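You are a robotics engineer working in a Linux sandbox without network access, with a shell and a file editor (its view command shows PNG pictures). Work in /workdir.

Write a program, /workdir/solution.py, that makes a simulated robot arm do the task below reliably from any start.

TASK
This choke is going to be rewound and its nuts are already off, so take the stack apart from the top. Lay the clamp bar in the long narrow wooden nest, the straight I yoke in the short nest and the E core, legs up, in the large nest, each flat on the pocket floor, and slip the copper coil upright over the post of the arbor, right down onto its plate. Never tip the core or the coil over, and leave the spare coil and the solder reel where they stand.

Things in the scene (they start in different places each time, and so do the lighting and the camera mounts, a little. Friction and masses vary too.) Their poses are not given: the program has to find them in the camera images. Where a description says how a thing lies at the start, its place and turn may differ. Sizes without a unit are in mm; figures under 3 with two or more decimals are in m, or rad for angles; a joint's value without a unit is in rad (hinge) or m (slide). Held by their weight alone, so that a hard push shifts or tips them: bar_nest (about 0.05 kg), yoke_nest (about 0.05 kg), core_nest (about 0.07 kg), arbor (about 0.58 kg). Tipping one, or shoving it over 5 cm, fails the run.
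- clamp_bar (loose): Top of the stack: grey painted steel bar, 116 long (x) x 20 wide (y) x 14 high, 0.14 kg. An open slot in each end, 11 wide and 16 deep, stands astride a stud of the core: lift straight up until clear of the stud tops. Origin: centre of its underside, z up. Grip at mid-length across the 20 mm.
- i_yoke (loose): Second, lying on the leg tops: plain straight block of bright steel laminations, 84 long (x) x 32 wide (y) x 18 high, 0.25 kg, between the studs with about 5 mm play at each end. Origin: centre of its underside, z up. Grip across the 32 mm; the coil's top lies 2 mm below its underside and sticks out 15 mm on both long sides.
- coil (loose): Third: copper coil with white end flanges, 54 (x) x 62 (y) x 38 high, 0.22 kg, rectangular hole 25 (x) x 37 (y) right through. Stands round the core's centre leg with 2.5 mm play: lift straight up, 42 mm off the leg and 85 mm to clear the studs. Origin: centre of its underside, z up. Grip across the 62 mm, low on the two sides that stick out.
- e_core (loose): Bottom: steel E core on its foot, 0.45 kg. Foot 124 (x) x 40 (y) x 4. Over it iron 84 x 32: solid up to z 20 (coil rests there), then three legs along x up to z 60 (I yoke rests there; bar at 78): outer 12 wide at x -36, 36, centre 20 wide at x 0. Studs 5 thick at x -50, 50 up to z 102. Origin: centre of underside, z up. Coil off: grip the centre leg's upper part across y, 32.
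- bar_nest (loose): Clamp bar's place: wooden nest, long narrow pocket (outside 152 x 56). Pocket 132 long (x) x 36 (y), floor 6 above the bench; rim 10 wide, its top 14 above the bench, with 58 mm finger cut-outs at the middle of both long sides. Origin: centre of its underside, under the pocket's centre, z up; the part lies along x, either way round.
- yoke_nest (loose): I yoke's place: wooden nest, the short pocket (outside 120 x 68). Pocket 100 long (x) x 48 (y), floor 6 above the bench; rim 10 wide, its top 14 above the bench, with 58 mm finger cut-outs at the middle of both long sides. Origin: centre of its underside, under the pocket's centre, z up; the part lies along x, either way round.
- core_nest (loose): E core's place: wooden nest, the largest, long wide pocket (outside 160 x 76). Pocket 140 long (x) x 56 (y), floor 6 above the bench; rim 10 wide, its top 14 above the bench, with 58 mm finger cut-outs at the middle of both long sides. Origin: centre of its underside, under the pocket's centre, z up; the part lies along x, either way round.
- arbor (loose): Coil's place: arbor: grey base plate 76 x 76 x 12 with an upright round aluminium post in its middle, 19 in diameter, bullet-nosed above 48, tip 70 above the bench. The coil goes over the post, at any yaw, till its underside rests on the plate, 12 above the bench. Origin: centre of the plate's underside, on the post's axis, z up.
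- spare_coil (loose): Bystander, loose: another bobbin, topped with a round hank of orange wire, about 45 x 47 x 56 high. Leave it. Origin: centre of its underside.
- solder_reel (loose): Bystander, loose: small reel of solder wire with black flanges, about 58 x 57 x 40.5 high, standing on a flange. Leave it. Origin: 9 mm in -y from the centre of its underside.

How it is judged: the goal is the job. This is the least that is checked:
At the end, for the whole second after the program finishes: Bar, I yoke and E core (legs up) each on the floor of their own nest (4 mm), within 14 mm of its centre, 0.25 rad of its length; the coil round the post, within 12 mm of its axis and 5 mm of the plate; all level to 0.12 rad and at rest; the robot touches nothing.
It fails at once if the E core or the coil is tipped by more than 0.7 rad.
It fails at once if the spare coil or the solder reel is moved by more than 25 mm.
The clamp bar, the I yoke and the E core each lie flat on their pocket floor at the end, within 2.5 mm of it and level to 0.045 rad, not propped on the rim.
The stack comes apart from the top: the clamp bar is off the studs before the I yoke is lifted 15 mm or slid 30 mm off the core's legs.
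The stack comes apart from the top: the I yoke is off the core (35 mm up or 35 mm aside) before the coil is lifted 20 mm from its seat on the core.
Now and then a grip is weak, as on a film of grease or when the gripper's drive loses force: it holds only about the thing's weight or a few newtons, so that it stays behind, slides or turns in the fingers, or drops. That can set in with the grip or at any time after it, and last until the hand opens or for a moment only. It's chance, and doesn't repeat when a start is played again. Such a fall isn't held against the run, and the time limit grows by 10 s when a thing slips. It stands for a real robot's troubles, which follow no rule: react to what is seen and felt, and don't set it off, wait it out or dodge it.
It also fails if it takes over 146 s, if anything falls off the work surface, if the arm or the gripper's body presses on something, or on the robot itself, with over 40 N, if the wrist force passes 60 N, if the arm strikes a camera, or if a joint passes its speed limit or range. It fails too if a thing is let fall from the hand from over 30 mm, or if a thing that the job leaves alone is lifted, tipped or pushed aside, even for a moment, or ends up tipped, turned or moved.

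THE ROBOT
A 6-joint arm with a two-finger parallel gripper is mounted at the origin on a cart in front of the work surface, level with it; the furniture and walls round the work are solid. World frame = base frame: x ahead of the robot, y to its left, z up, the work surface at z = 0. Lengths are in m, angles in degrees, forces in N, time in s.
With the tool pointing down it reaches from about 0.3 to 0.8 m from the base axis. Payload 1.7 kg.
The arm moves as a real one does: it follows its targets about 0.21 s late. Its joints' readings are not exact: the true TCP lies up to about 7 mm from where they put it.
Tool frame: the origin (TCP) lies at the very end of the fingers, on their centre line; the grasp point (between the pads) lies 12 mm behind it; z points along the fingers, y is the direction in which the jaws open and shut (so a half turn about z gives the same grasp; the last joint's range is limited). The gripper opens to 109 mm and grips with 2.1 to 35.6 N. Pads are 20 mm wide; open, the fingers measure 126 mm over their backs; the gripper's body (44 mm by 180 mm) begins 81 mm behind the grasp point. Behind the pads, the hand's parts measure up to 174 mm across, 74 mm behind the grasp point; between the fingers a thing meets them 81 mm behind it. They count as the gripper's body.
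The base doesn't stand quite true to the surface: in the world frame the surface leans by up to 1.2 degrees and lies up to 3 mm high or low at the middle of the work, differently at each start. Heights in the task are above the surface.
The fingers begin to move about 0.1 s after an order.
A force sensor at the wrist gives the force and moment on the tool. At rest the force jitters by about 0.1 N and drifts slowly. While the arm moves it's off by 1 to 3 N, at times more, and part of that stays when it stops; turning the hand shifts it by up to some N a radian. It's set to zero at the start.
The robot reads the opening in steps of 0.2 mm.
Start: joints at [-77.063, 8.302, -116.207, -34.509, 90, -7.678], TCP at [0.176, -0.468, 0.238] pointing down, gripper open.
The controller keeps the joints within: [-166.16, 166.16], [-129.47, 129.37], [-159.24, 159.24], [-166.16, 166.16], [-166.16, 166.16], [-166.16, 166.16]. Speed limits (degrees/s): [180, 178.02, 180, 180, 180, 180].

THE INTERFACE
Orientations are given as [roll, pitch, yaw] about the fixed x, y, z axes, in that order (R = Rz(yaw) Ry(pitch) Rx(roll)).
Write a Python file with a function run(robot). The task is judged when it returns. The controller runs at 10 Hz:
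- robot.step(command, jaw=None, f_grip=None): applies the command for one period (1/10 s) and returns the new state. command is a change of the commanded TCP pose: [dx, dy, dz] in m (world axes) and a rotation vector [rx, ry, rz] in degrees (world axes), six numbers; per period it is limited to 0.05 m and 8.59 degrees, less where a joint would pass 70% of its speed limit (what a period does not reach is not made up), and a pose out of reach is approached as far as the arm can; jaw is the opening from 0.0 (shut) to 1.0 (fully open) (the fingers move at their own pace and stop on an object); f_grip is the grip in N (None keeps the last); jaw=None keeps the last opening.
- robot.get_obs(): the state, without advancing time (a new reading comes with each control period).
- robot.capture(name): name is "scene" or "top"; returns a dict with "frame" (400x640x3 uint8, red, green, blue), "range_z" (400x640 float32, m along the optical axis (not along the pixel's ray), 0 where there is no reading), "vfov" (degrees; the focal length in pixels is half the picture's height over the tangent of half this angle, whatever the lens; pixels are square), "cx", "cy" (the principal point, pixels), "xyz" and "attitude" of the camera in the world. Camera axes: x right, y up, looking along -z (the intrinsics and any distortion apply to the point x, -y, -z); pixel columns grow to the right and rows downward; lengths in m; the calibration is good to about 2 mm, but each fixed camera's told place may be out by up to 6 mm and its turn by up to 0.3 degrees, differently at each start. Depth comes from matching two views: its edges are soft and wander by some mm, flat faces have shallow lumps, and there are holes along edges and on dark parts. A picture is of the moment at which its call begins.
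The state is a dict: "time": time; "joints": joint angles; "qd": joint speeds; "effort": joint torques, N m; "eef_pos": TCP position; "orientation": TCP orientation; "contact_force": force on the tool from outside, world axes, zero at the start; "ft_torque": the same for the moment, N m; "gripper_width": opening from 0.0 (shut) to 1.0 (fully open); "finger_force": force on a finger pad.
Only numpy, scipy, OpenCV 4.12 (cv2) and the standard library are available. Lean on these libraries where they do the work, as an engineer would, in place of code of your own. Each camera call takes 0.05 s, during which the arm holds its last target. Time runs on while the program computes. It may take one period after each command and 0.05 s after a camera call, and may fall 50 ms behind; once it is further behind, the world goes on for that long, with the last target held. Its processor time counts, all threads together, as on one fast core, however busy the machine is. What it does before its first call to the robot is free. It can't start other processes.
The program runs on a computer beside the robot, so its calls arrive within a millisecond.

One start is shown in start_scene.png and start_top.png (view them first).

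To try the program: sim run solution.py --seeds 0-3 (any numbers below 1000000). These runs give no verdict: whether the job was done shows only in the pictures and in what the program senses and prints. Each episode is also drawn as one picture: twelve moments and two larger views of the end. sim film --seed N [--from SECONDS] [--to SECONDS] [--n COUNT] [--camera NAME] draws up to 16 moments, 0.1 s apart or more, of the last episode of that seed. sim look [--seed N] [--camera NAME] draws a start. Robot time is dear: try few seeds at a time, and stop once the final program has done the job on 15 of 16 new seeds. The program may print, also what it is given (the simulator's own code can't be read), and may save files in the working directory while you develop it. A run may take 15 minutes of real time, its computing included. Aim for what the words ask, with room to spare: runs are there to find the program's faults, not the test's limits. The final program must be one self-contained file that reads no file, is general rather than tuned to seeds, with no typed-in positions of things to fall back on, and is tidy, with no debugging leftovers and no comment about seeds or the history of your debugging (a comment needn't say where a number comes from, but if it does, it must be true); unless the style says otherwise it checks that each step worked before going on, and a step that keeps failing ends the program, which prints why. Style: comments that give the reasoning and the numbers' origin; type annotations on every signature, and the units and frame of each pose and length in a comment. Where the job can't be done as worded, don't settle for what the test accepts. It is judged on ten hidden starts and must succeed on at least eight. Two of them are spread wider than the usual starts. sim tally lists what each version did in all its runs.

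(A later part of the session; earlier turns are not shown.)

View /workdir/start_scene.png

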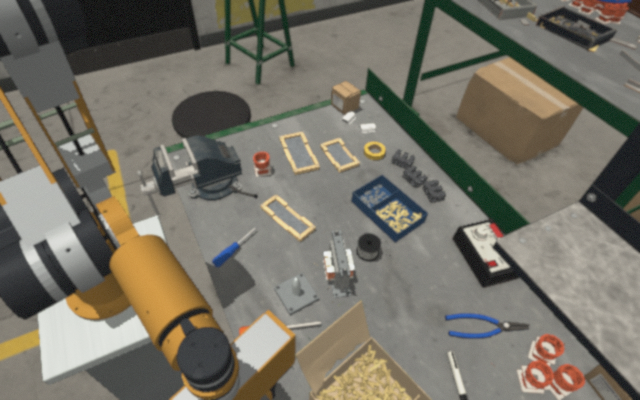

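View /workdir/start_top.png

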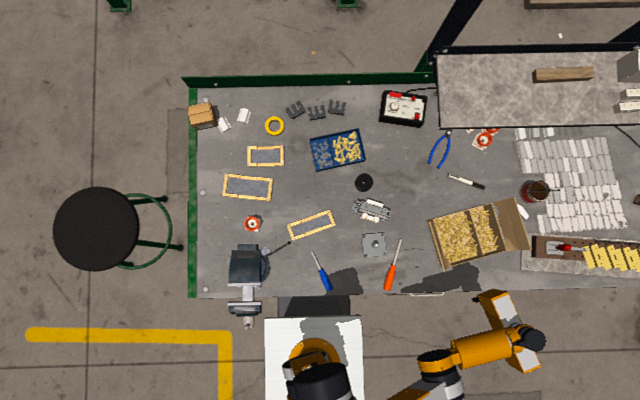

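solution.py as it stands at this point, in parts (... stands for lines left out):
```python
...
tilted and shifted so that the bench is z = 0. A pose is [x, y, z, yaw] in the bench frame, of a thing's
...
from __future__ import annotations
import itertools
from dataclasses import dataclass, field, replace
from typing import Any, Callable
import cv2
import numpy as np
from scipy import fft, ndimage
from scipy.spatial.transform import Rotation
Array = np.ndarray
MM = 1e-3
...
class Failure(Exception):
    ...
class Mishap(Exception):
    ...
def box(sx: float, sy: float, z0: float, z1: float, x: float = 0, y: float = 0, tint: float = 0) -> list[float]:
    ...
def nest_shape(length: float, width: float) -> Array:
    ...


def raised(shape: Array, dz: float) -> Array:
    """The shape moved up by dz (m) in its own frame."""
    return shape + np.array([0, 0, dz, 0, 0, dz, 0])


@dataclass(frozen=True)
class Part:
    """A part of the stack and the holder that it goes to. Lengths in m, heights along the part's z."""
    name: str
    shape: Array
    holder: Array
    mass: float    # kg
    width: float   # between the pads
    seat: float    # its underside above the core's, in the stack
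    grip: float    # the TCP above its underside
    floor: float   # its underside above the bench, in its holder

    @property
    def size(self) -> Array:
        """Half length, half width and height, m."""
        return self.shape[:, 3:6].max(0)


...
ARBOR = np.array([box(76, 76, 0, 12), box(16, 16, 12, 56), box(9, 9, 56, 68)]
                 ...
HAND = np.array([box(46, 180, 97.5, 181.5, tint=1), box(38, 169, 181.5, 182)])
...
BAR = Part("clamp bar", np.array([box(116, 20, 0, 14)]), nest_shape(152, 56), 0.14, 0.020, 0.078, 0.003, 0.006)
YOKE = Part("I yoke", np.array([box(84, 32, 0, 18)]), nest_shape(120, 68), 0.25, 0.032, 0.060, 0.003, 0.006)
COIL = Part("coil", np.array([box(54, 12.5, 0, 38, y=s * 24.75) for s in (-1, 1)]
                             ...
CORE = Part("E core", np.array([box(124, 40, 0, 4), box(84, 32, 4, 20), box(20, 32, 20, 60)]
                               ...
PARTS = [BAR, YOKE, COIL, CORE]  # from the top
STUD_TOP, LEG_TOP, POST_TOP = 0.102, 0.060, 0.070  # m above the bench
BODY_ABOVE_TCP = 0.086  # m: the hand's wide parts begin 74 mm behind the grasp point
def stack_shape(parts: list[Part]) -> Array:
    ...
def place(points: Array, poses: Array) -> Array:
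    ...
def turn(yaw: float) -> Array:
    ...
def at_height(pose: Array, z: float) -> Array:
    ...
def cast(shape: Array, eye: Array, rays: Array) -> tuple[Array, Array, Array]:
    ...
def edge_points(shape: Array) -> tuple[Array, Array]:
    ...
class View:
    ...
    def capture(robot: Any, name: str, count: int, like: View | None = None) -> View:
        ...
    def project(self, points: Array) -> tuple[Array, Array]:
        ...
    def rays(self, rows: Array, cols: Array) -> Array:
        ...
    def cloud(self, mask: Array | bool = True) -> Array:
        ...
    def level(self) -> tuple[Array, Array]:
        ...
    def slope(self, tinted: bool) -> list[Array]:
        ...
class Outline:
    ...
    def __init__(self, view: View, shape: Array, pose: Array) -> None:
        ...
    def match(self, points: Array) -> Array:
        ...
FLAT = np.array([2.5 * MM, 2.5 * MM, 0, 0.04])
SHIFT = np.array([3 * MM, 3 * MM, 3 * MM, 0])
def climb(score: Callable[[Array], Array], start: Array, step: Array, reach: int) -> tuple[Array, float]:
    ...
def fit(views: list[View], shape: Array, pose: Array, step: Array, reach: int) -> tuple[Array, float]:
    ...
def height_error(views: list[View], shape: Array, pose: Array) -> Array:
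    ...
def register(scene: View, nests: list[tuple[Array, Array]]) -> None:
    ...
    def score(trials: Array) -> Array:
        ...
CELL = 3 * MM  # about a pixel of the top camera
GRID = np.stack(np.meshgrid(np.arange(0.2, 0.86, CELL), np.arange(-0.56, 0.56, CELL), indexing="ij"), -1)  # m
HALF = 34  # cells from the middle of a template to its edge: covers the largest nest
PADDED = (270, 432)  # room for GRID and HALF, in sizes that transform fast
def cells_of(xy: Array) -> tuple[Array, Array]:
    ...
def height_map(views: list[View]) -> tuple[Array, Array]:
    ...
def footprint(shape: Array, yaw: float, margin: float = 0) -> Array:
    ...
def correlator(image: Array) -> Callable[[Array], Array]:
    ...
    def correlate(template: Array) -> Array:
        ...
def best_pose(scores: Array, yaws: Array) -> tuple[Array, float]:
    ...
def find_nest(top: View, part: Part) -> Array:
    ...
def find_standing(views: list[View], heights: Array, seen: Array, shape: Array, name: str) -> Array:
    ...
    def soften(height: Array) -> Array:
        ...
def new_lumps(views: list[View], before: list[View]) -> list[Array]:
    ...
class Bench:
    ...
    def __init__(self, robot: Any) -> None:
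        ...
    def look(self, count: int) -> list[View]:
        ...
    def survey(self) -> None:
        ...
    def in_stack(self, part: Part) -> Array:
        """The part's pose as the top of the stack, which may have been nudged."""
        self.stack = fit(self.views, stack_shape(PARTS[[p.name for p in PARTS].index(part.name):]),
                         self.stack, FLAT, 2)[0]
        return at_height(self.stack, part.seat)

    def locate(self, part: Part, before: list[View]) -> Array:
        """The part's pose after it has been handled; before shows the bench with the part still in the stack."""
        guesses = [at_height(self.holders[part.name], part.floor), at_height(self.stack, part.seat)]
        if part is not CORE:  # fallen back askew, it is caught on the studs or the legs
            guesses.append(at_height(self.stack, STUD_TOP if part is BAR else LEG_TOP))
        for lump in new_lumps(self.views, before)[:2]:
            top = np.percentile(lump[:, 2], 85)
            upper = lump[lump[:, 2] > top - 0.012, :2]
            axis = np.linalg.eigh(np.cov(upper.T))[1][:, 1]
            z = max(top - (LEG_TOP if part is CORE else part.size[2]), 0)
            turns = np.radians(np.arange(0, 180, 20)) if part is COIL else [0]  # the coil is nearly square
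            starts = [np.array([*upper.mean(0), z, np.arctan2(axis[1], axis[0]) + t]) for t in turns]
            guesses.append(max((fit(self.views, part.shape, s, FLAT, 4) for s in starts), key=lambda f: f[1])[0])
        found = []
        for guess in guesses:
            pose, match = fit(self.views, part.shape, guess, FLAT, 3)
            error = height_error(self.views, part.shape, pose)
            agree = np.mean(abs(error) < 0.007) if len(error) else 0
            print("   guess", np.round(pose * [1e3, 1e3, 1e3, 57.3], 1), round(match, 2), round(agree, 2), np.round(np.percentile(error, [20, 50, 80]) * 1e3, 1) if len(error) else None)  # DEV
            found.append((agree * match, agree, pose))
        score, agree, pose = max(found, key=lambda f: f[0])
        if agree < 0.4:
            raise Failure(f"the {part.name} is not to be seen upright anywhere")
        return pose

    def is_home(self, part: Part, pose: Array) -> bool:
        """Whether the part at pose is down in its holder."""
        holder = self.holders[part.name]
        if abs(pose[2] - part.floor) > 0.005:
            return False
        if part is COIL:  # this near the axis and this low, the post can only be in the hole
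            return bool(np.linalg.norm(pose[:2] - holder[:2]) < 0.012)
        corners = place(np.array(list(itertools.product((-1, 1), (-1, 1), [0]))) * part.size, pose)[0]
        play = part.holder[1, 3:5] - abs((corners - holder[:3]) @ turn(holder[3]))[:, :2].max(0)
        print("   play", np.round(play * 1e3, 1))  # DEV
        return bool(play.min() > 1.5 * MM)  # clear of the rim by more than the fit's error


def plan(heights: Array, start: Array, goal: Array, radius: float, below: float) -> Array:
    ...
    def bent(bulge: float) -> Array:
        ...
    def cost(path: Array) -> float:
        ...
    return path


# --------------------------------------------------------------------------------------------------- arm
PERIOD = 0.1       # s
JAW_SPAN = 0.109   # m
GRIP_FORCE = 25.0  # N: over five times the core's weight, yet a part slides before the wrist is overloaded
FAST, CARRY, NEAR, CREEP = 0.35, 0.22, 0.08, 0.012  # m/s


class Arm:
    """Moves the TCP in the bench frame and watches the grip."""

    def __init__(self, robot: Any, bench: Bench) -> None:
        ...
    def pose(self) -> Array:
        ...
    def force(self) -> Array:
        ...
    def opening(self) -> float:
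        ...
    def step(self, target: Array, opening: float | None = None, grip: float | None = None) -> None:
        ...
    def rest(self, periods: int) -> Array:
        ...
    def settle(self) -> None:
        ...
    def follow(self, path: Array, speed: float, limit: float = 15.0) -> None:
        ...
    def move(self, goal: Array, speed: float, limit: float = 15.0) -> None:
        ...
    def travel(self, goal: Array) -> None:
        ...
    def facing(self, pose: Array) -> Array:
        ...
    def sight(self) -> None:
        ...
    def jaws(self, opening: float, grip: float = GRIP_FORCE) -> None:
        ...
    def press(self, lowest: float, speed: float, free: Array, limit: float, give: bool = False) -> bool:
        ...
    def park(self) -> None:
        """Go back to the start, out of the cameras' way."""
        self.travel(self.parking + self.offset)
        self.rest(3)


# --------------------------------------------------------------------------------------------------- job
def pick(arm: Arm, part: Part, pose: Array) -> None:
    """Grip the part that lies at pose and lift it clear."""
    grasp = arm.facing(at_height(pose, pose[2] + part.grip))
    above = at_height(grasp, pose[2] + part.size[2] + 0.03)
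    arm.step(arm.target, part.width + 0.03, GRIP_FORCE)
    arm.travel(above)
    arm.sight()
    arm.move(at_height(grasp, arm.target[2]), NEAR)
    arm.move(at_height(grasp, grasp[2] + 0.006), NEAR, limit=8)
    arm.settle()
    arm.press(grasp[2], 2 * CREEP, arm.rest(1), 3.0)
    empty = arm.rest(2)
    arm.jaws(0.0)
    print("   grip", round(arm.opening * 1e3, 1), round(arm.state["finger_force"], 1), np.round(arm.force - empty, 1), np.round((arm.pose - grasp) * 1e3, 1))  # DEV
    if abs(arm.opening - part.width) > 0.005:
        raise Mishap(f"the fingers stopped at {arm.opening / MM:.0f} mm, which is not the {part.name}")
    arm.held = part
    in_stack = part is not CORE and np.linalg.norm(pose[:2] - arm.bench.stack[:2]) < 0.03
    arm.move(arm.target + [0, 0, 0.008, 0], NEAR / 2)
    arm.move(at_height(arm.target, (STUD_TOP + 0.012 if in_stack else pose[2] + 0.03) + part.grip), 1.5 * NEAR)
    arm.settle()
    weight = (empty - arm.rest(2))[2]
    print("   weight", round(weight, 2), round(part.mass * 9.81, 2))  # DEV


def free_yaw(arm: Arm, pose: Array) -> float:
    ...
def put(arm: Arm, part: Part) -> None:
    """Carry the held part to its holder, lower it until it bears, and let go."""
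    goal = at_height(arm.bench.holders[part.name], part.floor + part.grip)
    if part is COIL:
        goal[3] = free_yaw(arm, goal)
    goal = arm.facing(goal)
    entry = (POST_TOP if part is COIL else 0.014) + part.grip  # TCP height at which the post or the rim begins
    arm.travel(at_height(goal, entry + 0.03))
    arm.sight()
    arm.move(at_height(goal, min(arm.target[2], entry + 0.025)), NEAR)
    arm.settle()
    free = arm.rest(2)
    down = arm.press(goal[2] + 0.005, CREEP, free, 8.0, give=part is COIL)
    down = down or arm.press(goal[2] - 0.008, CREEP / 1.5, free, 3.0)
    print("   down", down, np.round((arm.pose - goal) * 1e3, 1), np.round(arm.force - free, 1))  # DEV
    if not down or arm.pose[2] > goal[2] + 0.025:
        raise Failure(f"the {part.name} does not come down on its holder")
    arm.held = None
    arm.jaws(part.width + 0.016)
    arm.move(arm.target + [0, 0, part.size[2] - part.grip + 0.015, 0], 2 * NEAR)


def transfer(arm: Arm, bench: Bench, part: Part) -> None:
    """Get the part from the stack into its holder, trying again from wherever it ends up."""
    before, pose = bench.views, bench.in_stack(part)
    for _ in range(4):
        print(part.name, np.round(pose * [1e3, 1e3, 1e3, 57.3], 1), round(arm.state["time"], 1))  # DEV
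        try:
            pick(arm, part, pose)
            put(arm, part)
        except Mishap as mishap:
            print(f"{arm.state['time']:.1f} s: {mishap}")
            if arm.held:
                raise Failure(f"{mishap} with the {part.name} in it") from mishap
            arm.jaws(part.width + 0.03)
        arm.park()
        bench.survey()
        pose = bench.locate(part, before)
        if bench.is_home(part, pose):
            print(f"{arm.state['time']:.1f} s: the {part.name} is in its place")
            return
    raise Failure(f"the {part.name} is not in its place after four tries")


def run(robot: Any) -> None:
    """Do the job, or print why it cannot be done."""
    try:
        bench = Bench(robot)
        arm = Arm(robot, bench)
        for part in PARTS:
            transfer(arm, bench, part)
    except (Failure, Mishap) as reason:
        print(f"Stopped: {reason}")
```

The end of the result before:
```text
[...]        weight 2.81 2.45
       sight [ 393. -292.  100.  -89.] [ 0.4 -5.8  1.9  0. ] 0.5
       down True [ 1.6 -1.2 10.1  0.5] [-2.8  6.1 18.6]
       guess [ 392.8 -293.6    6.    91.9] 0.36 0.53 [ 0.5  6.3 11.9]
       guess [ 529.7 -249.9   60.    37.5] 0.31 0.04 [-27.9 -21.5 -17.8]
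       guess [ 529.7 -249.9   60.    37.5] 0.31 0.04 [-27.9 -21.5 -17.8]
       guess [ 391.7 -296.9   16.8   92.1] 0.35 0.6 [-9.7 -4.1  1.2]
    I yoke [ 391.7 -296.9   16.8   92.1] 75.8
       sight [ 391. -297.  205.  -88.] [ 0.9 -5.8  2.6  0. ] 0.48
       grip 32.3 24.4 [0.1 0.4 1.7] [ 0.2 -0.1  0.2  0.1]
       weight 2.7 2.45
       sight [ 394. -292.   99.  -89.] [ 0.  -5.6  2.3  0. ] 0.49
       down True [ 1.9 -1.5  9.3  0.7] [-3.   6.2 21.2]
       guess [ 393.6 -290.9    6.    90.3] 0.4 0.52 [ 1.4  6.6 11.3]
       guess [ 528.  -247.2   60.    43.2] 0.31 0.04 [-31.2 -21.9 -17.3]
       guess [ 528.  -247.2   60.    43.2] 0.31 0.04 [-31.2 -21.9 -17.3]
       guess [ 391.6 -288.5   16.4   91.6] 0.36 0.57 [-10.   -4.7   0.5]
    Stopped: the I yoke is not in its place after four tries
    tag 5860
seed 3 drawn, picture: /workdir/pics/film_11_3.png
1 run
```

```bash
cd /workdir; sim tally; for s in $(seq 13 60); do sim look --seed $s --camera top; done > looks.txt; cat > v5.py <<'E'
import cv2,numpy as np
F=[l.split()[-1] for l in open('looks.txt')]
L=[]
for i,f in enumerate(F):
    a=cv2.resize(cv2.imread(f)[110:310,180:480],(480,320),interpolation=cv2.INTER_CUBIC); cv2.putText(a,str(13+i),(5,25),0,.8,(0,255,255),2); L.append(a)
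for k in range(2): cv2.imwrite(f'd/looks{k}.png',np.vstack([np.hstack(L[24*k+i:24*k+i+4]) for i in range(0,24,4)]))
E
python3 v5.py
```

View /workdir/d/looks0.png

View /workdir/d/looks1.png

```text
version 1, cap.py: 4 runs, on seeds 0-3; peak wrist force 0 N, highest fall 0 mm, largest shift of a thing to be left alone 0 mm
version 2, cap2.py: 1 runs, on seeds 0; peak wrist force 2 N, highest fall 0 mm, largest shift of a thing to be left alone 0 mm
version 3, dev.py: 2 runs, on seeds 0-1; peak wrist force 10 N, highest fall 1 mm, largest shift of a thing to be left alone 0 mm
version 4, dev.py: 3 runs, on seeds 1-3; peak wrist force 44 N, highest fall 0 mm, largest shift of a thing to be left alone 0 mm
version 5, dev.py: 1 runs, on seeds 3; peak wrist force 19 N, highest fall 0 mm, largest shift of a thing to be left alone 0 mm
The program as it stands hasn't run.
```

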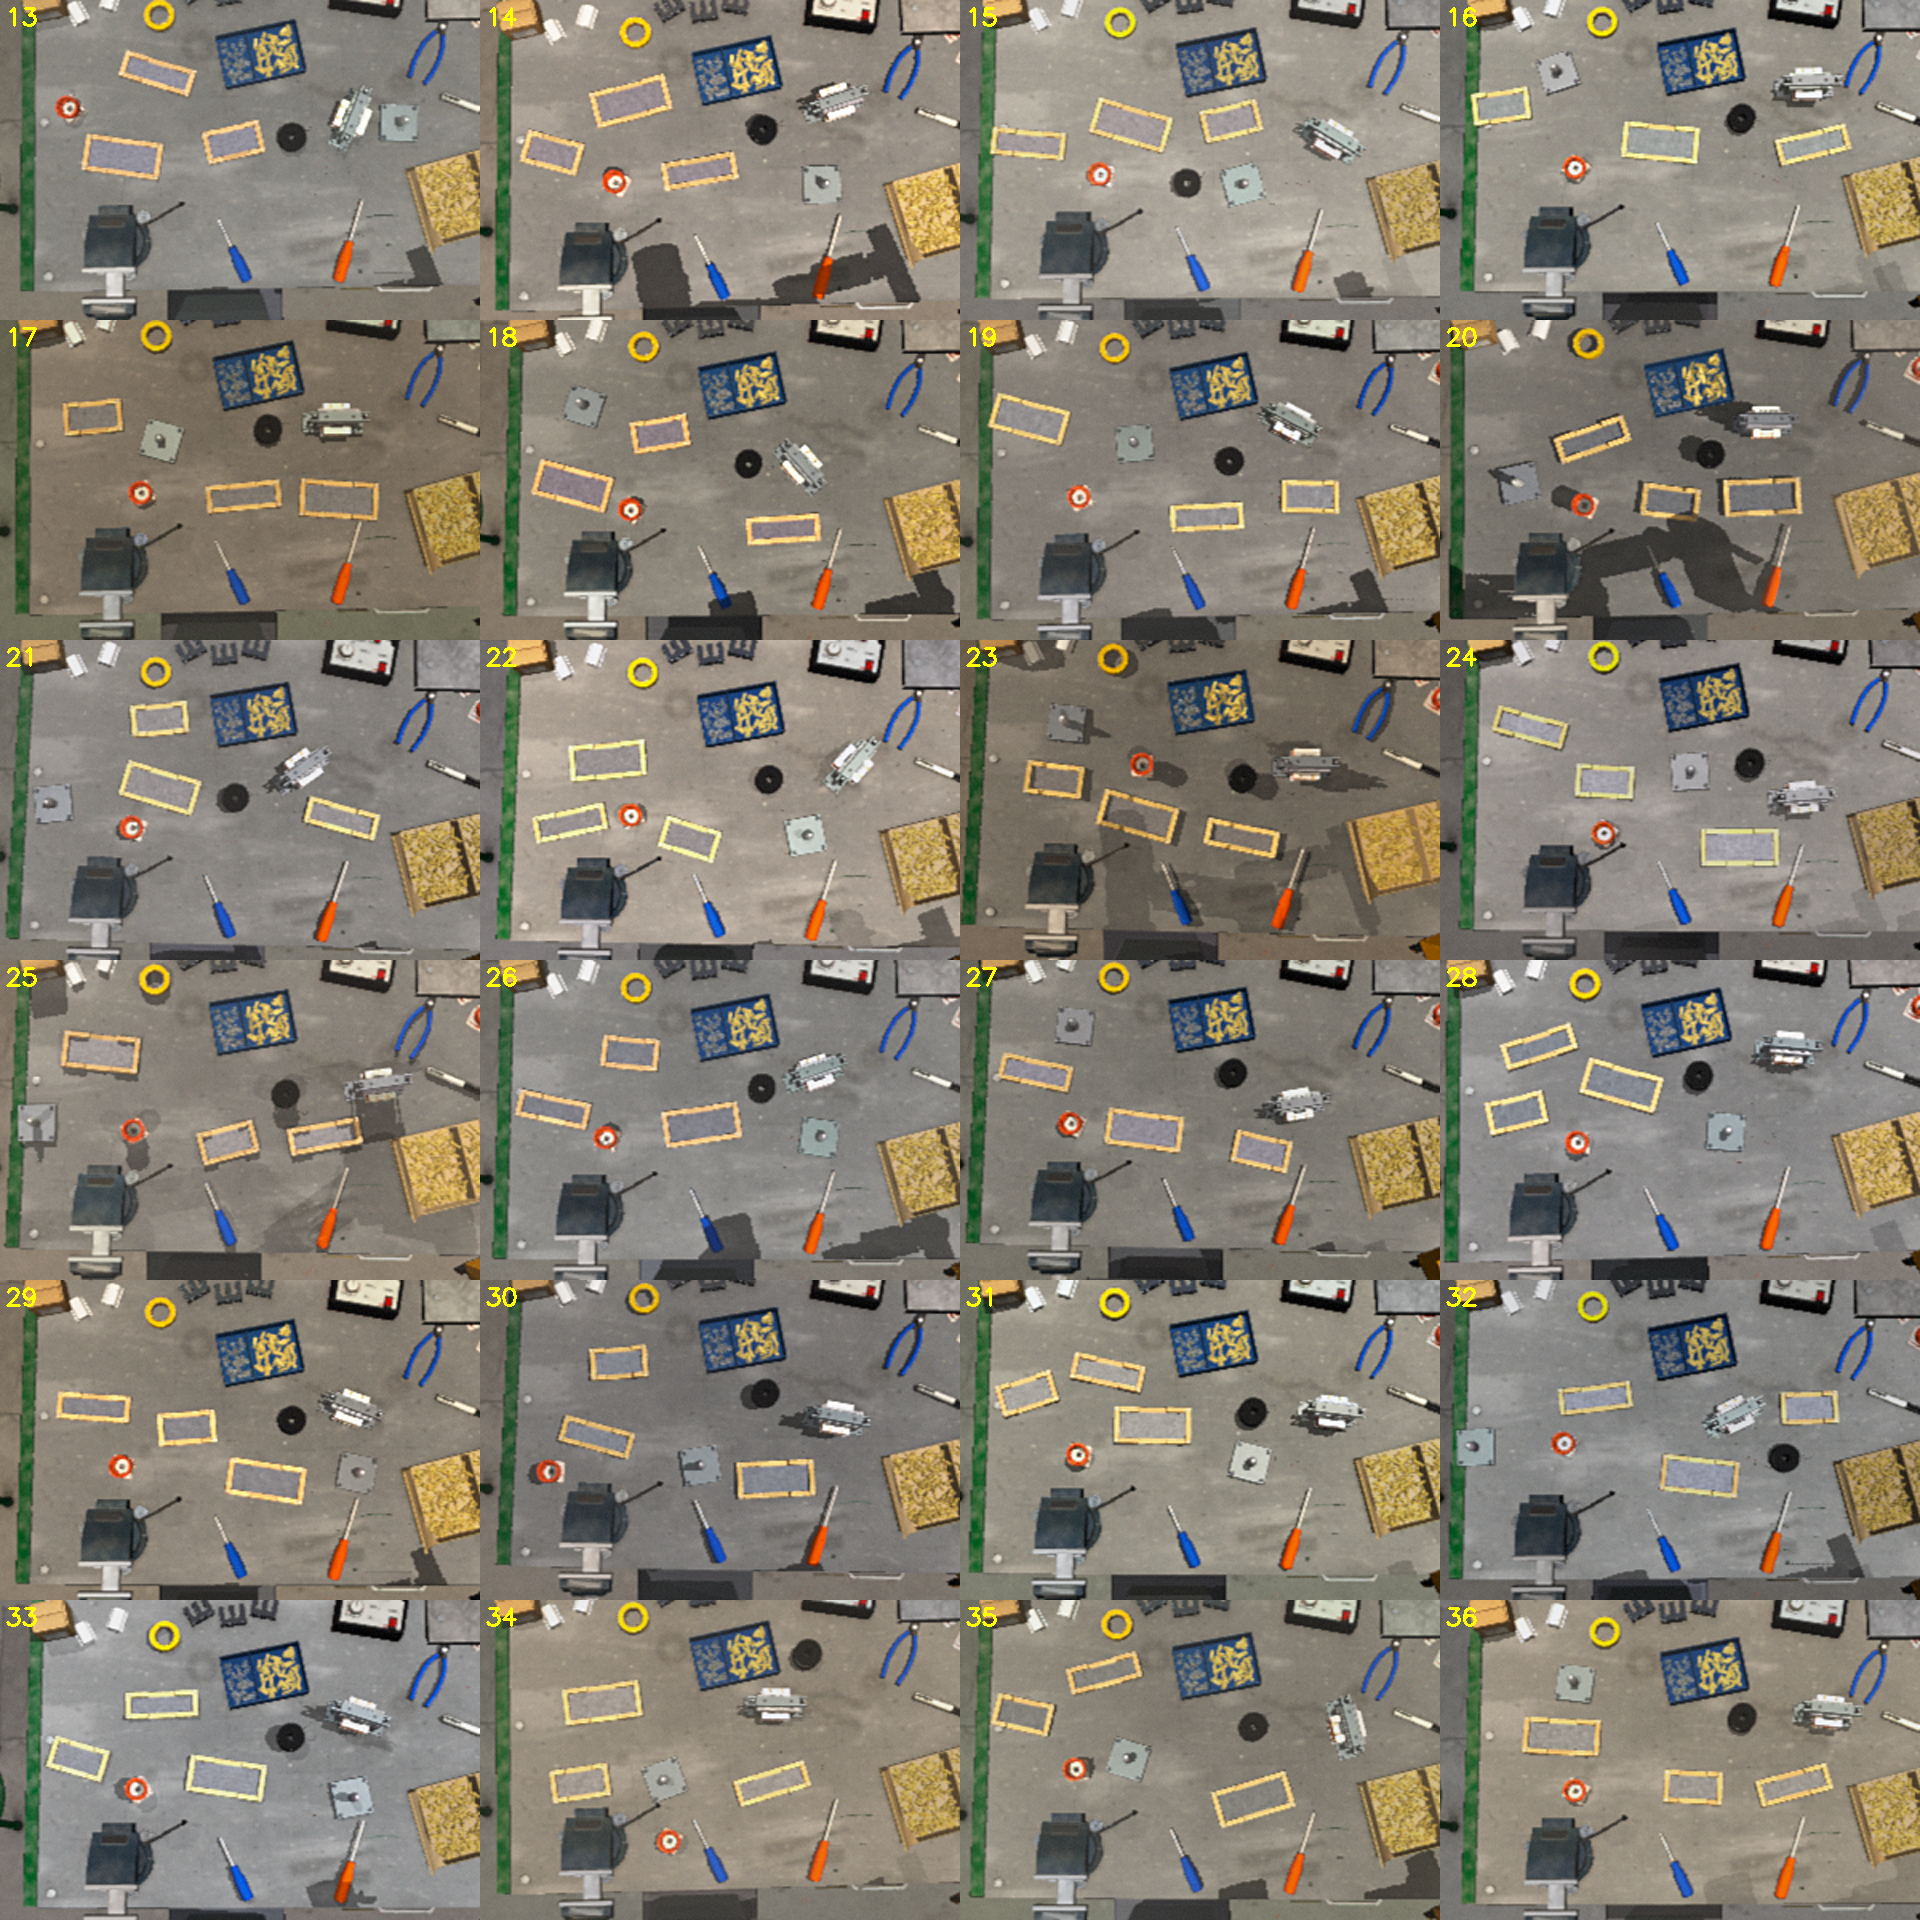

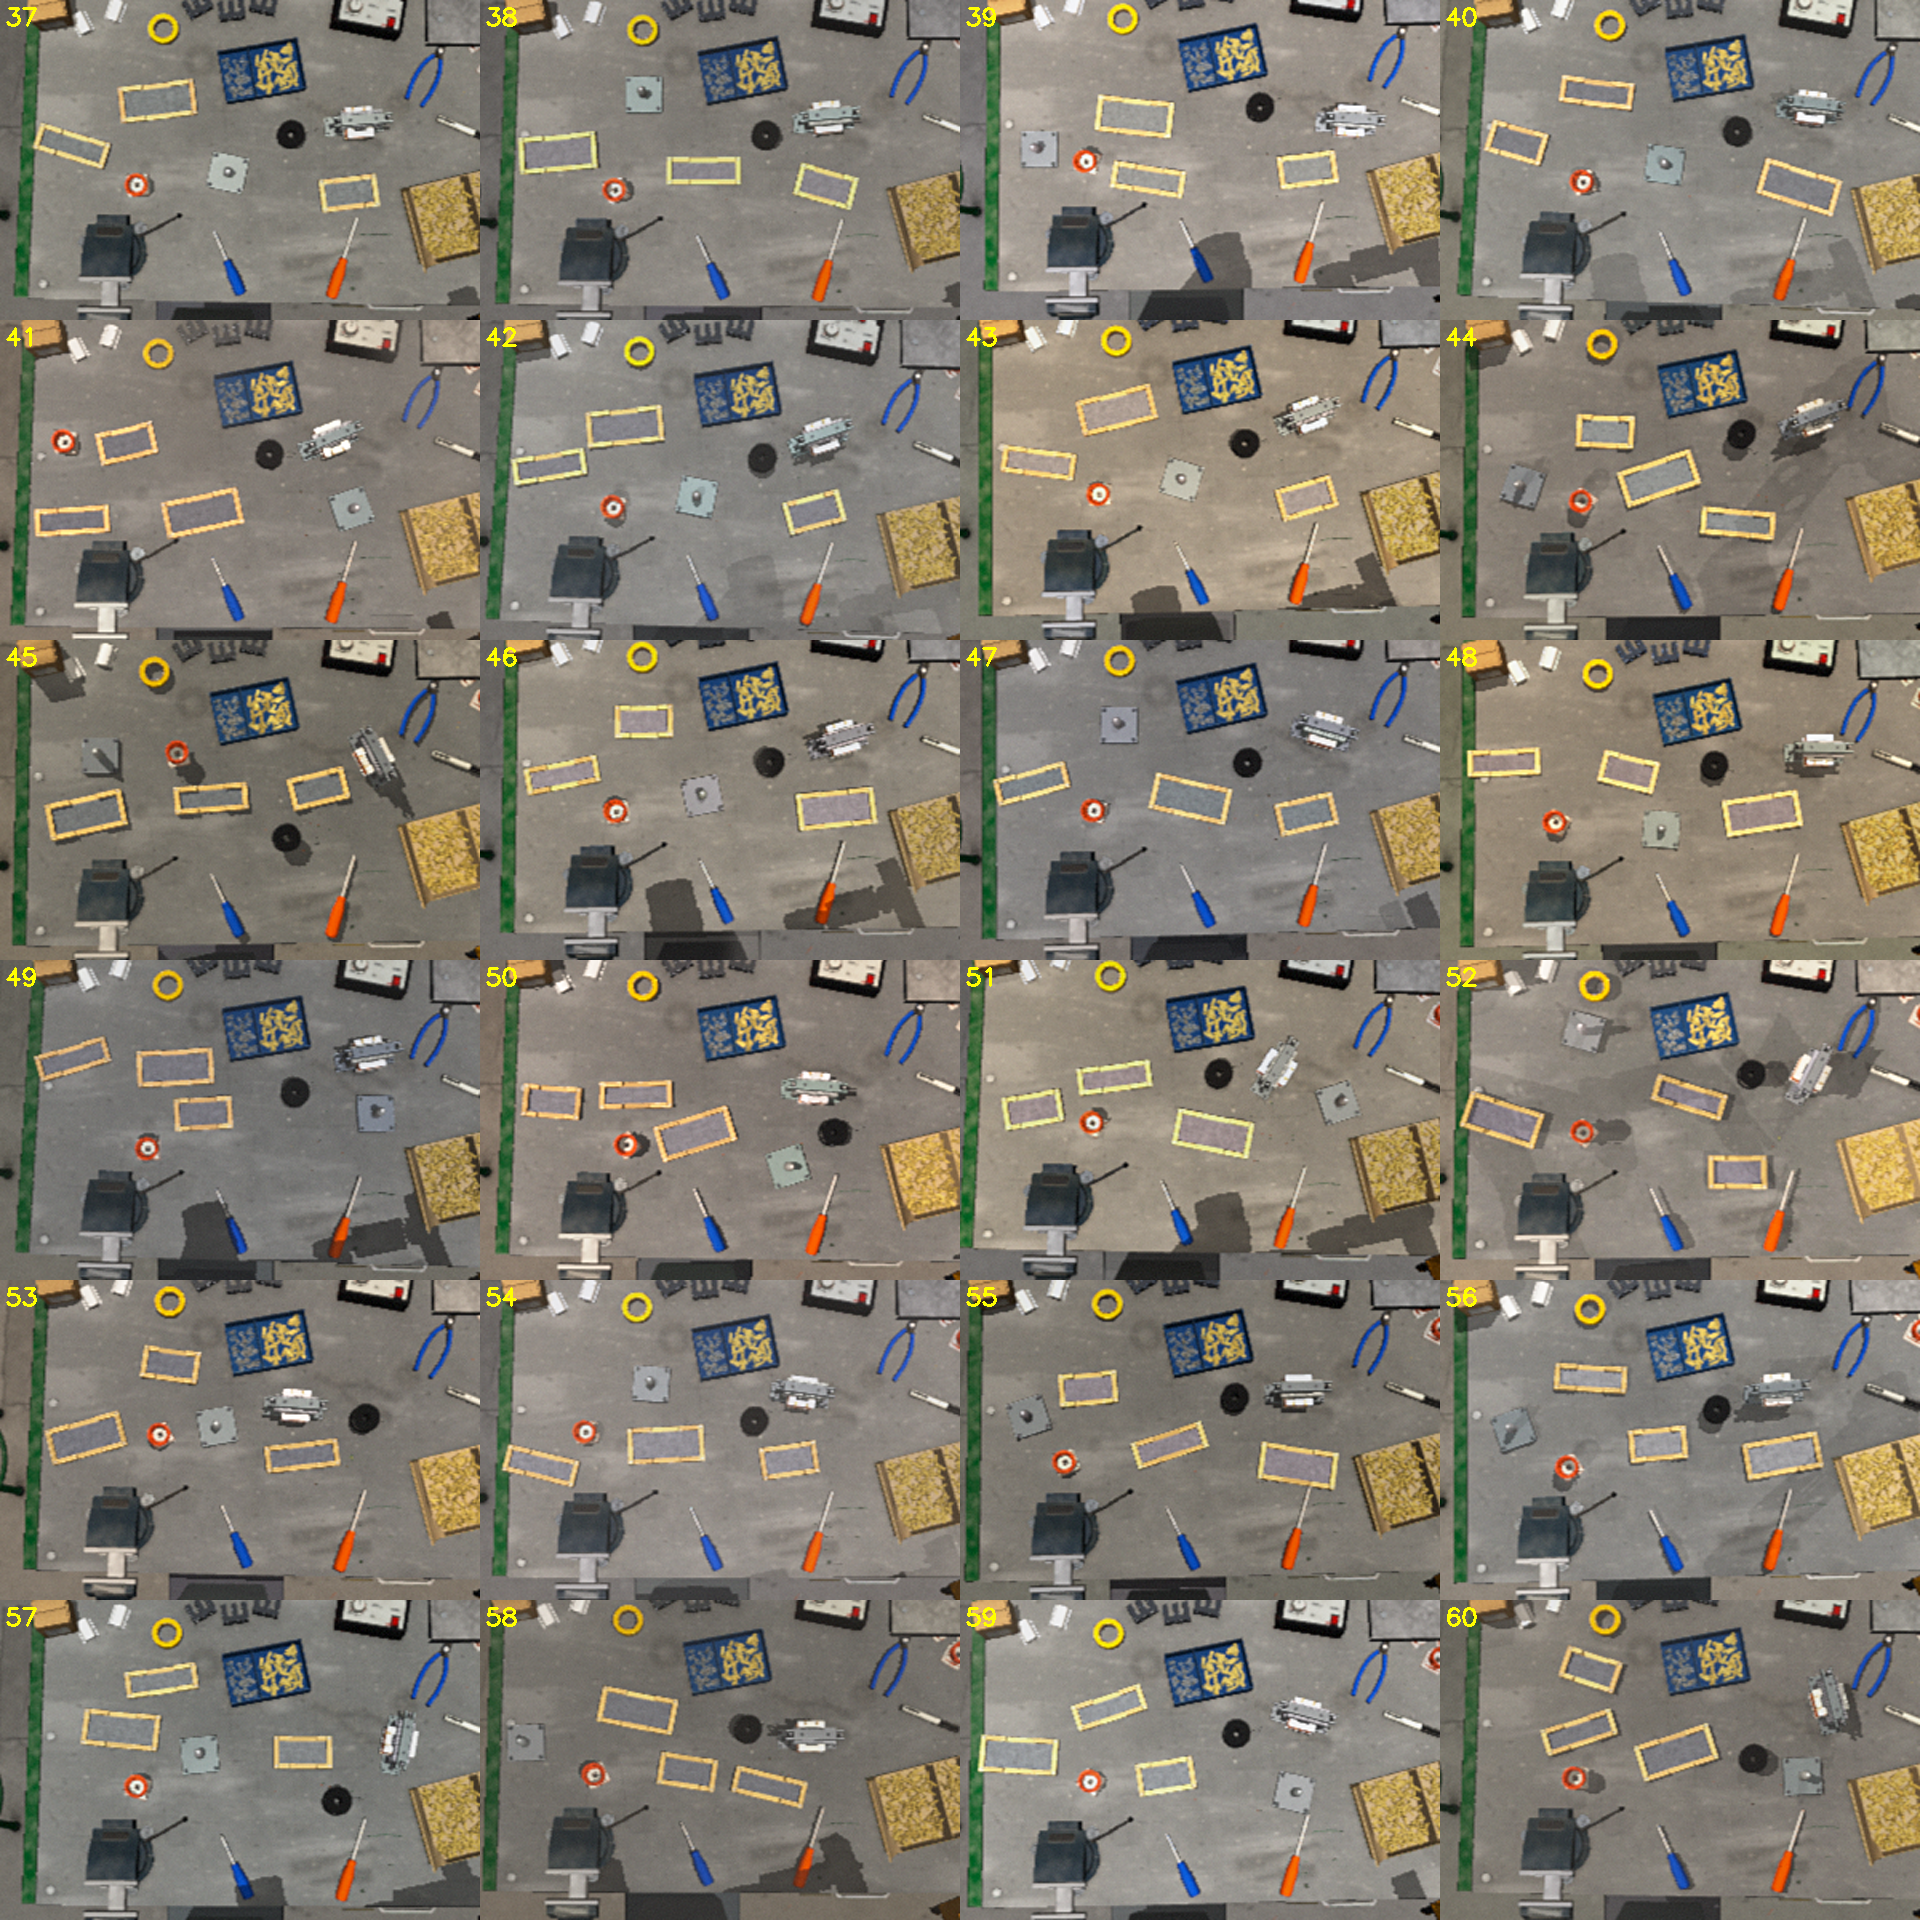

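```bash
cd /workdir; python3 - <<'E'
s=open('solution.py').read()
s=s.replace('''    def is_home(self''','''    def intruder(self, part: Part) -> Array:
        """Points (n, 2; m, the nest's frame) where bright metal, such as a tool's shaft, lies over the pocket."""
        half = part.holder[1, 3:5] - 4 * MM  # stays off the blurred rim
        xy = np.stack(np.meshgrid(*(np.arange(-h, h, MM) for h in half)), -1).reshape(-1, 2)
        pixels = self.views[0].project(place(np.c_[xy, np.full(len(xy), 0.01)], self.holders[part.name]))[0]
        light = cv2.remap(self.views[0].colour, pixels, None, cv2.INTER_LINEAR)[0].min(1)
        bright = xy[light > np.percentile(light, 75) + 35]  # the floor's grain is some 10 grey levels
        return bright if len(bright) > 15 else bright[:0]

    def is_home(self''')
s=s.replace('''def transfer(''','''def free_nest(arm: Arm, bench: Bench, part: Part) -> Part:
    """Slide the part's nest out from under anything that reaches in through a cut-out, as the part could not lie
    flat on it. Gives the part as it is then to be handled.
    """
    home = bench.holders[part.name]
    for attempt in range(3):
        nest, points = bench.holders[part.name], bench.intruder(part)
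        if not len(points):
            break
        part = replace(part, grip=max(part.grip, 0.0095))  # the finger tips must stay above it too
        side = np.sign(points[:, 1].min() + points[:, 1].max())  # the long side that it comes from
        overlap = part.size[1] - (side * points[:, 1]).min()
        print("   intruder", len(points), np.round(points.min(0) * 1e3), np.round(points.max(0) * 1e3), overlap)  # DEV
        if overlap < -2 * MM:
            break
        goal = nest + np.r_[turn(nest[3])[:, 1] * -side * (overlap + 0.005), 0]
        excess = np.linalg.norm((goal - home)[:2]) - 0.045  # 50 mm are allowed
        goal[:3] += turn(nest[3])[:, 1] * side * max(excess, 0)
        way = place(np.array([[x, -side * (part.holder[0, 4] + y), 0] for y in np.arange(0.012, overlap + 0.015, CELL)
                              for x in np.linspace(-1, 1, 30) * part.holder[0, 3]]), nest)[0]
        if attempt == 2 or excess > 3 * MM or np.sum(bench.heights[cells_of(way[:, :2])] > 0.02) > 3:
            raise Failure(f"something lies in the nest of the {part.name}, and the nest cannot be slid clear of it")
        print(f"{arm.state['time']:.1f} s: something lies in the nest of the {part.name}; sliding the nest clear")
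        # Hold it by the rim beside the cut-outs, at the end that is farther from the intruder.
        grasp = arm.facing(np.r_[place(np.array([[-0.042 * np.sign(points[:, 0].mean()), 0, 0.004]]), nest)[0, 0], nest[3]])
        width = 2 * part.holder[0, 4]
        reach_down(arm, grasp, 0.014, width + 0.016)
        arm.jaws(0.0, 10.0)
        arm.move(arm.target + goal - nest, NEAR / 2, limit=6)
        arm.settle()
        arm.jaws(width + 0.016)
        arm.move(arm.target + [0, 0, 0.03, 0], NEAR)
        arm.park()
        bench.survey()
    return part


def transfer(''')
s=s.replace('''def pick(arm''','''def reach_down(arm: Arm, grasp: Array, top: float, opening: float) -> Array:
    """Bring the fingers, open by opening (m), down to the pose grasp round a thing whose top is at the height top
    (m, bench frame). Gives the force (N, bench frame) on the empty hand there.
    """
    arm.step(arm.target, opening, GRIP_FORCE)
    arm.travel(at_height(grasp, top + 0.03))
    arm.sight()
    arm.move(at_height(grasp, arm.target[2]), NEAR)
    arm.move(at_height(grasp, top + 0.008), NEAR if arm.target[2] < top + 0.05 else CARRY, limit=8)
    arm.settle()
    if arm.press(grasp[2], FEEL, arm.rest(1), 3.0):  # the fingers stand on something: grip just above it
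        arm.move(arm.target + [0, 0, 1.5 * MM, 0], NEAR)
        arm.settle()
    return arm.rest(2)


def pick(arm''')
a=s.index("    above = at_height(grasp, pose[2] + part.size[2]"); b=s.index("    arm.jaws(0.0)\n")
s=s[:a]+"    empty = reach_down(arm, grasp, pose[2] + min(part.size[2], LEG_TOP), part.width + 0.03)\n"+s[b:]
s=s.replace("FAST, CARRY, NEAR, CREEP = 0.35, 0.22, 0.08, 0.012  # m/s","FAST, CARRY, NEAR = 0.35, 0.22, 0.08  # m/s: empty, loaded, close to things\nFEEL, CREEP = 0.025, 0.008  # m/s: where a touch is possible, and where one is due; a knock gives 0.6 N per mm/s")
s=s.replace('''    down = arm.press(goal[2] + 0.005, CREEP, free, 8.0, give=part is COIL)
    down = down or arm.press(goal[2] - 0.008, CREEP / 1.5, free, 3.0)''','''    down = arm.press(goal[2] + 0.011, FEEL, free, 6.0, give=part is COIL)
    down = down or arm.press(goal[2] - 0.008, CREEP, free, 4.0)''')
s=s.replace('''        for part in PARTS:
            transfer(arm, bench, part)''','''        for part in PARTS:
            transfer(arm, bench, part if part is COIL else free_nest(arm, bench, part))''')
# parts compare by name, so that a re-gripped copy is still that part
s=s.replace("part is not CORE","part != CORE").replace("part is CORE","part == CORE").replace("part is COIL","part == COIL").replace("part is BAR","part == BAR")
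s=s.replace("@dataclass(frozen=True)\nclass Part","@dataclass(frozen=True, eq=False)\nclass Part").replace('''    @property
    def size(self)''','''    def __eq__(self, other: object) -> bool:
        """The same part, however it is gripped."""
        return isinstance(other, Part) and self.name == other.name

    @property
    def size(self)''')
s=s.replace("PARTS[[p.name for p in PARTS].index(part.name):]),\n                         self.stack","PARTS[PARTS.index(part):]), self.stack")
open('solution.py','w').write(s)
E
cat solution.py wrap.txt > dev.py; sim run dev.py --seeds 3,8,20,41
```

```text
seed 3: ran (20.66 s, 1.06 s of it while the program computed)
  peaks (forces smoothed over 0.04 s; joint_speed as a share of its limit): {'wrist_N': 8.22, 'joint_speed': 0.47}
  printed:
    clamp bar [ 529.1 -251.2   78.    36.2] 1.1
       sight [ 528. -251.  138. -144.] [ 0.4 -6.   1.3  0. ] 0.5
       grip 19.7 25.0 [-0.  -0.   0.1] [ 0.  -0.1  0.1 -0. ]
       weight 2.11 1.37
       sight [ 476.  -67.   54. -103.] [ 0.4 -6.   0.7  0. ] 0.41
       down True [ 0.9 -0.3  0.   0.1] [-3.4  0.9  9.7]
       guess [477.6 -67.5   6.   78. ] 0.27 0.84 [-6.5 -2.4 -0.6]
       guess [ 519.6 -242.6   78.    33.2] 0.35 0.0 [-70.7 -26.9 -15.7]
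       guess [ 524.7 -240.5  102.    36. ] 0.33 0.0 [-108.2  -58.2  -39.6]
       guess [472.5 -65.7   5.4  78. ] 0.26 0.9 [-4.9 -1.9  0.1]
       play [7.8 4.4]
    19.0 s: the clamp bar is in its place
       intruder 55 [-10.   1.] [-2. 19.] 0.014999999999999982
    Stopped: something lies in the nest of the I yoke, and the nest cannot be slid clear of it
    tag 5860
seed 8: ran (89.44 s, 1.44 s of it while the program computed)
  peaks (forces smoothed over 0.04 s; joint_speed as a share of its limit): {'wrist_N': 9.5, 'joint_speed': 0.39}
  printed:
    clamp bar [ 550.8 -287.2   78.   128.1] 0.9
       sight [ 551. -288.  136.  -52.] [-1.9 -2.6  3.9  0. ] 0.5
       grip 19.7 25.0 [0.3 0.3 0.2] [ 0.3 -0.1  0.5  0.3]
       weight 1.47 1.37
       sight [680. 104.  51. -95.] [-1.9 -5.4  5.4  0. ] 0.37
       down True [ 1.3 -0.3  2.8 -0.1] [-2.6 -0.2  8.1]
       guess [679.8 103.3   6.   85.4] 0.32 0.88 [-5.  -2.2  0.5]
       guess [ 541.2 -280.9   78.   129. ] 0.28 0.01 [-38.9 -15.3 -12.2]
       guess [ 559.  -288.6  102.   130.7] 0.24 0.0 [-116.8 -112.6  -64.9]
       guess [679.8 103.1   6.   85.8] 0.32 0.88 [-5.1 -2.2  0.5]
       play [5.8 7.8]
    21.7 s: the clamp bar is in its place
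    I yoke [ 551.3 -286.7   60.   128.1] 21.7
       sight [ 551. -287.  131.  -52.] [-2.1 -2.6  4.7  0. ] 0.51
       grip 31.9 25.0 [-0.  -0.1  0.1] [ 0.2 -0.3  0.5 -0.1]
       weight 2.69 2.45
       sight [ 366. -295.  100.  -99.] [-1.3 -1.9  6.4  0. ] 0.49
       down True [ 0.7 -1.1 10.3 -0. ] [-2.1  2.3 12.2]
       guess [ 364.4 -296.9    6.    80.6] 0.38 0.59 [ 3.7  6.3 10.1]
       guess [ 551.  -283.6   60.   130.4] 0.35 0.0 [-28.5 -22.1 -19. ]
       guess [ 551.  -283.6   60.   130.4] 0.35 0.0 [-28.5 -22.1 -19. ]
       guess [ 362.8 -299.9   15.7   80. ] 0.37 0.81 [-6.2 -3.5  0.4]
    I yoke [ 362.8 -299.9   15.7   80. ] 39.2
       sight [ 362. -301.  205. -100.] [-0.6 -2.1  6.4  0. ] 0.5
       grip 31.9 24.9 [-0.2 -0.1 -0.8] [ 0.1 -0.4  0.5 -0. ]
       weight 2.56 2.45
       sight [ 365. -296.  157.  -99.] [-0.8 -2.3  6.8  0. ] 0.5
       down True [ 0.1 -0.6 11.4 -0. ] [-1.9  0.   9.6]
       guess [ 364.2 -293.6    6.    80.7] 0.38 0.59 [ 3.5  6.1 11.2]
       guess [ 551.  -283.6   60.   130.4] 0.35 0.0 [-28.1 -22.2 -19.4]
       guess [ 551.  -283.6   60.   130.4] 0.35 0.0 [-28.1 -22.2 -19.4]
       guess [ 362.3 -298.2   16.3   80.5] 0.37 0.79 [-6.8 -4.2  0.8]
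    I yoke [ 362.3 -298.2   16.3   80.5] 56.3
       sight [ 361. -299.  207. -100.] [-0.8 -2.1  6.6  0. ] 0.51
       grip 31.9 24.9 [ 0.2 -0.  -0.7] [ 0.1 -0.4  0.5 -0. ]
       weight 2.48 2.45
       sight [ 365. -295.  100.  -99.] [-1.1 -2.1  6.8  0. ] 0.49
       down True [-0.   0.2 11.8  0.8] [-1.1  0.4  5.4]
       guess [ 364.4 -293.5    6.    79.7] 0.35 0.49 [ 3.1  7.1 11.7]
       guess [ 551.  -283.6   60.   129.7] 0.35 0.0 [-28.5 -22.9 -19.5]
       guess [ 551.  -283.6   60.   129.7] 0.35 0.0 [-28.5 -22.9 -19.5]
       guess [ 362.6 -294.8   18.5   80.6] 0.36 0.65 [-9.3 -5.4 -0.3]
    I yoke [ 362.6 -294.8   18.5   80.6] 71.9
       sight [ 361. -296.  206.  -99.] [-0.4 -2.3  6.6  0. ] 0.49
       grip 31.7 24.9 [ 0.   0.3 -2.2] [-0.1 -0.2  0.3 -0.1]
       weight 2.5 2.45
       sight [ 365. -295.  103.  -99.] [-0.9 -2.1  6.8  0. ] 0.49
       down True [ 0.4 -0.5 12.9  0.7] [-2.2  0.5 11.6]
       guess [ 364.8 -293.2    6.    79.6] 0.36 0.55 [ 3.6  6.4 11.3]
       guess [ 551.  -283.4   60.   129.9] 0.35 0.0 [-26.6 -21.8 -19.1]
       guess [ 551.  -283.4   60.   129.9] 0.35 0.0 [-26.6 -21.8 -19.1]
       guess [ 363.  -295.6   17.4   80.3] 0.37 0.72 [-7.7 -4.8  0.2]
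       guess [ 503.7 -491.6   36.8  104.4] 0.12 0.07 [-56.  -53.2 -24.4]
    Stopped: the I yoke is not in its place after four tries
    tag 7357
seed 20: ran (53.08 s, 1.77 s of it while the program computed)
  peaks (forces smoothed over 0.04 s; joint_speed as a share of its limit): {'wrist_N': 22.11, 'joint_speed': 0.37}
  printed:
    clamp bar [ 607.4 -252.3   78.    88.3] 1.5
       sight [ 607. -252.  137.  -92.] [-2.8 -5.4  9.2  0. ] 0.46
       grip 19.7 25.0 [ 0.7 -0.2 -0.2] [0.2 0.3 0.1 0.2]
       weight 1.32 1.37
       sight [583. 102.  49. -72.] [-2.6 -9.2  9.4  0. ] 0.45
       down True [ 1.6  0.1  1.8 -0.1] [-3.5 -0.5 10.8]
       guess [582.1 101.8   6.  108.4] 0.29 0.86 [-6.3 -4.2 -2.1]
       guess [ 600.2 -250.7   78.    89.1] 0.27 0.0 [-26.  -15.5 -12.9]
       guess [ 617.4 -249.2  102.    86.9] 0.27 0.0 [-115.2  -97.2  -76.5]
       guess [583.1 101.3   3.4 108.2] 0.3 0.98 [-3.6 -1.7  0.2]
       play [6.2 7.3]
    21.5 s: the clamp bar is in its place
    I yoke [ 606.8 -254.2   60.    90.3] 21.5
       sight [ 606. -254.  124.  -90.] [-2.6 -5.6  9.2  0. ] 0.46
       grip 31.9 24.7 [0.  0.2 0.5] [ 0.  -0.2  0.1 -0.1]
       weight 2.22 2.45
       sight [449. -57.  51. -98.] [-2.4 -6.9 10.3  0. ] 0.41
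       down True [ 1.  -0.3  0.9 -0.2] [-3.4  0.7 12.1]
       guess [448.8 -55.5   6.   80.3] 0.42 0.99 [-2.7 -0.4  1.4]
       guess [ 603.9 -262.6   60.    95.3] 0.31 0.0 [-21.8 -19.  -16.6]
       guess [ 603.9 -262.6   60.    95.3] 0.31 0.0 [-21.8 -19.  -16.6]
       guess [448.7 -55.9   7.   80.1] 0.42 0.98 [-3.7 -1.4  0.4]
       play [7.3 6.5]
    40.3 s: the I yoke is in its place
    coil [ 606.3 -254.2   20.    90.6] 40.3
       sight [ 605. -254.  110.  -89.] [-2.6 -5.8  9.   0. ] 0.47
       grip 62.2 24.8 [ 0.1 -0.1 -1.7] [-0.4  0.  -0.3 -0.1]
       weight 2.21 2.16
    51.8 s: the hand ran into something
    Stopped: the hand ran into something with the coil in it
    tag 2108
seed 41: ran (107.52 s, 4.32 s of it while the program computed)
  peaks (forces smoothed over 0.04 s; joint_speed as a share of its limit): {'wrist_N': 25.82, 'joint_speed': 0.43}
  printed:
    clamp bar [ 598.2 -243.1   78.   112.9] 1.3
       sight [ 598. -243.  136.  -67.] [-4.3 -1.1 -3.2  0. ] 0.48
       grip 19.7 25.0 [ 1.   0.5 -0.2] [ 0.1  0.   0.  -0.1]
       weight 1.63 1.37
       sight [431. 289. 108. -86.] [-2.6 -0.7  0.6  0. ] 0.36
       down True [ 1.   0.4  1.8 -0.2] [-2.3 -1.4  9.6]
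       guess [429.4 288.2   6.   94. ] 0.34 0.93 [-5.2 -3.1 -0.8]
       guess [ 589.5 -234.    78.   112.9] 0.31 0.0 [-34.2 -16.9 -13.5]
       guess [ 607.4 -237.   102.   107.9] 0.26 0.0 [-114.2 -104.9  -88.7]
       guess [429.3 288.3   6.1  94. ] 0.34 0.92 [-5.4 -3.2 -1.1]
       play [6.8 6.8]
    25.4 s: the clamp bar is in its place
    I yoke [ 598.4 -242.8   60.   113.2] 25.4
       sight [ 597. -243.  123.  -67.] [-4.3 -1.3 -3.2  0. ] 0.48
       grip 31.9 18.7 [ 0.3 -0.4  0.3] [ 0.  -0.2  0.  -0. ]
       weight 3.12 2.45
       sight [593. 180.  49. -76.] [-3.6 -0.9 -2.1  0. ] 0.3
       down True [1.2 0.2 2.1 0. ] [-2.1 -0.4  8.8]
       guess [592.7 178.    6.  103.9] 0.4 0.96 [-4.3 -2.3 -0.5]
       guess [ 599.3 -243.1   60.   112.6] 0.34 0.0 [-29.6 -21.8 -18.6]
       guess [ 599.3 -243.1   60.   112.6] 0.34 0.0 [-29.6 -21.8 -18.6]
       guess [592.7 178.3   5.3 103.9] 0.4 0.97 [-3.6 -1.6  0.2]
       play [5.6 7.1]
    46.2 s: the I yoke is in its place
    coil [ 597.6 -243.6   20.   113. ] 46.2
       sight [ 597. -244.  104.  -67.] [-4.3 -1.1 -3.6  0. ] 0.47
       grip 62.0 24.9 [ 0.1  0.6 -0. ] [-0.4 -0.1 -0.2 -0.1]
       weight 2.56 2.16
       sight [385.  78. 107. -67.] [-3.4 -0.9  1.1  0. ] 0.42
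       down True [1.3 0.  7.7 0. ] [-4.7  0.8 15. ]
       guess [377.1  86.1  12.   55.3] 0.35 0.44 [-15.4  -3.7   4.9]
       guess [ 592.6 -239.    20.   123.8] 0.3 0.14 [-38.9 -26.3 -10. ]
       guess [ 587.9 -234.8   60.   105.6] 0.24 0.0 [-96.7 -80.8 -46.4]
       guess [375.8  78.3   6.2 116.7] 0.5 0.67 [-7.1 -0.1  5.5]
       guess [ 575.4 -199.4    8.9   61.6] 0.26 0.21 [-34.8 -16.6   4.6]
    coil [375.8  78.3   6.2 116.7] 68.1
       sight [376.  77.  96. -63.] [-3.9 -0.9  0.8  0. ] 0.44
       grip 69.0 22.3 [-0.2 -0.2  0.3] [ 0.6 -0.1  3.9  0.4]
    75.8 s: the fingers stopped at 69 mm, which is not the coil
       guess [388.2  72.3  12.   57.6] 0.32 0.32 [-23.7  -8.4   3.7]
       guess [ 592.8 -239.    20.   123.6] 0.3 0.16 [-43.  -24.6  -8.3]
       guess [ 587.9 -234.8   60.   105.6] 0.24 0.0 [-96.7 -80.9 -46.9]
       guess [371.2  73.4   6.7 118.8] 0.5 0.63 [-10.3  -1.8   2.8]
       guess [ 570.5 -206.2    8.7  147.1] 0.26 0.17 [-32.2 -18.3   0.4]
    coil [371.2  73.4   6.7 118.8] 80.3
       sight [371.  72.  95. -61.] [-3.9 -0.7  0.8  0. ] 0.45
       grip 69.6 23.3 [ 0.2 -0.  -0.4] [ 0.5 -0.1  3.5  0.4]
    88.4 s: the fingers stopped at 70 mm, which is not the coil
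       guess [383.   69.3  12.   52.8] 0.32 0.3 [-25.3  -9.1   2.5]
       guess [ 592.8 -239.    20.   123.6] 0.3 0.18 [-38.8 -25.3  -7.6]
       guess [ 587.9 -234.8   60.   105.6] 0.24 0.0 [-96.1 -80.2 -44.7]
       guess [366.6  70.9   4.6 115.3] 0.52 0.74 [-6.8 -1.   2.9]
       guess [ 575.3 -199.4    9.5   61.3] 0.26 0.23 [-33.6 -15.9   5.1]
    coil [366.6  70.9   4.6 115.3] 92.9
       sight [367.  70.  94. -65.] [-3.9 -0.9  1.5  0. ] 0.44
       grip 67.9 24.6 [ 0.4  0.2 -0.6] [ 0.5 -0.1  6.3  0.7]
    100.8 s: the fingers stopped at 68 mm, which is not the coil
       guess [374.9  82.9  12.   65.6] 0.29 0.25 [-24.6  -9.4   6.3]
       guess [ 592.6 -239.    20.   123.8] 0.29 0.15 [-39.2 -26.6  -9.2]
       guess [ 587.9 -234.8   60.   105.6] 0.24 0.0 [-96.1 -81.4 -47.6]
       guess [362.3  68.2   3.2 116.9] 0.51 0.78 [-6.4 -0.7  4.2]
       guess [ 575.3 -198.7    8.3   59.6] 0.26 0.19 [-35.1 -16.7   5.3]
    Stopped: the coil is not in its place after four tries
    tag 6246
seed 3 drawn, picture: /workdir/pics/film_15_3.png
seed 8 drawn, picture: /workdir/pics/film_15_8.png
seed 20 drawn, picture: /workdir/pics/film_15_20.png
seed 41 drawn, picture: /workdir/pics/film_15_41.png
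4 run
```

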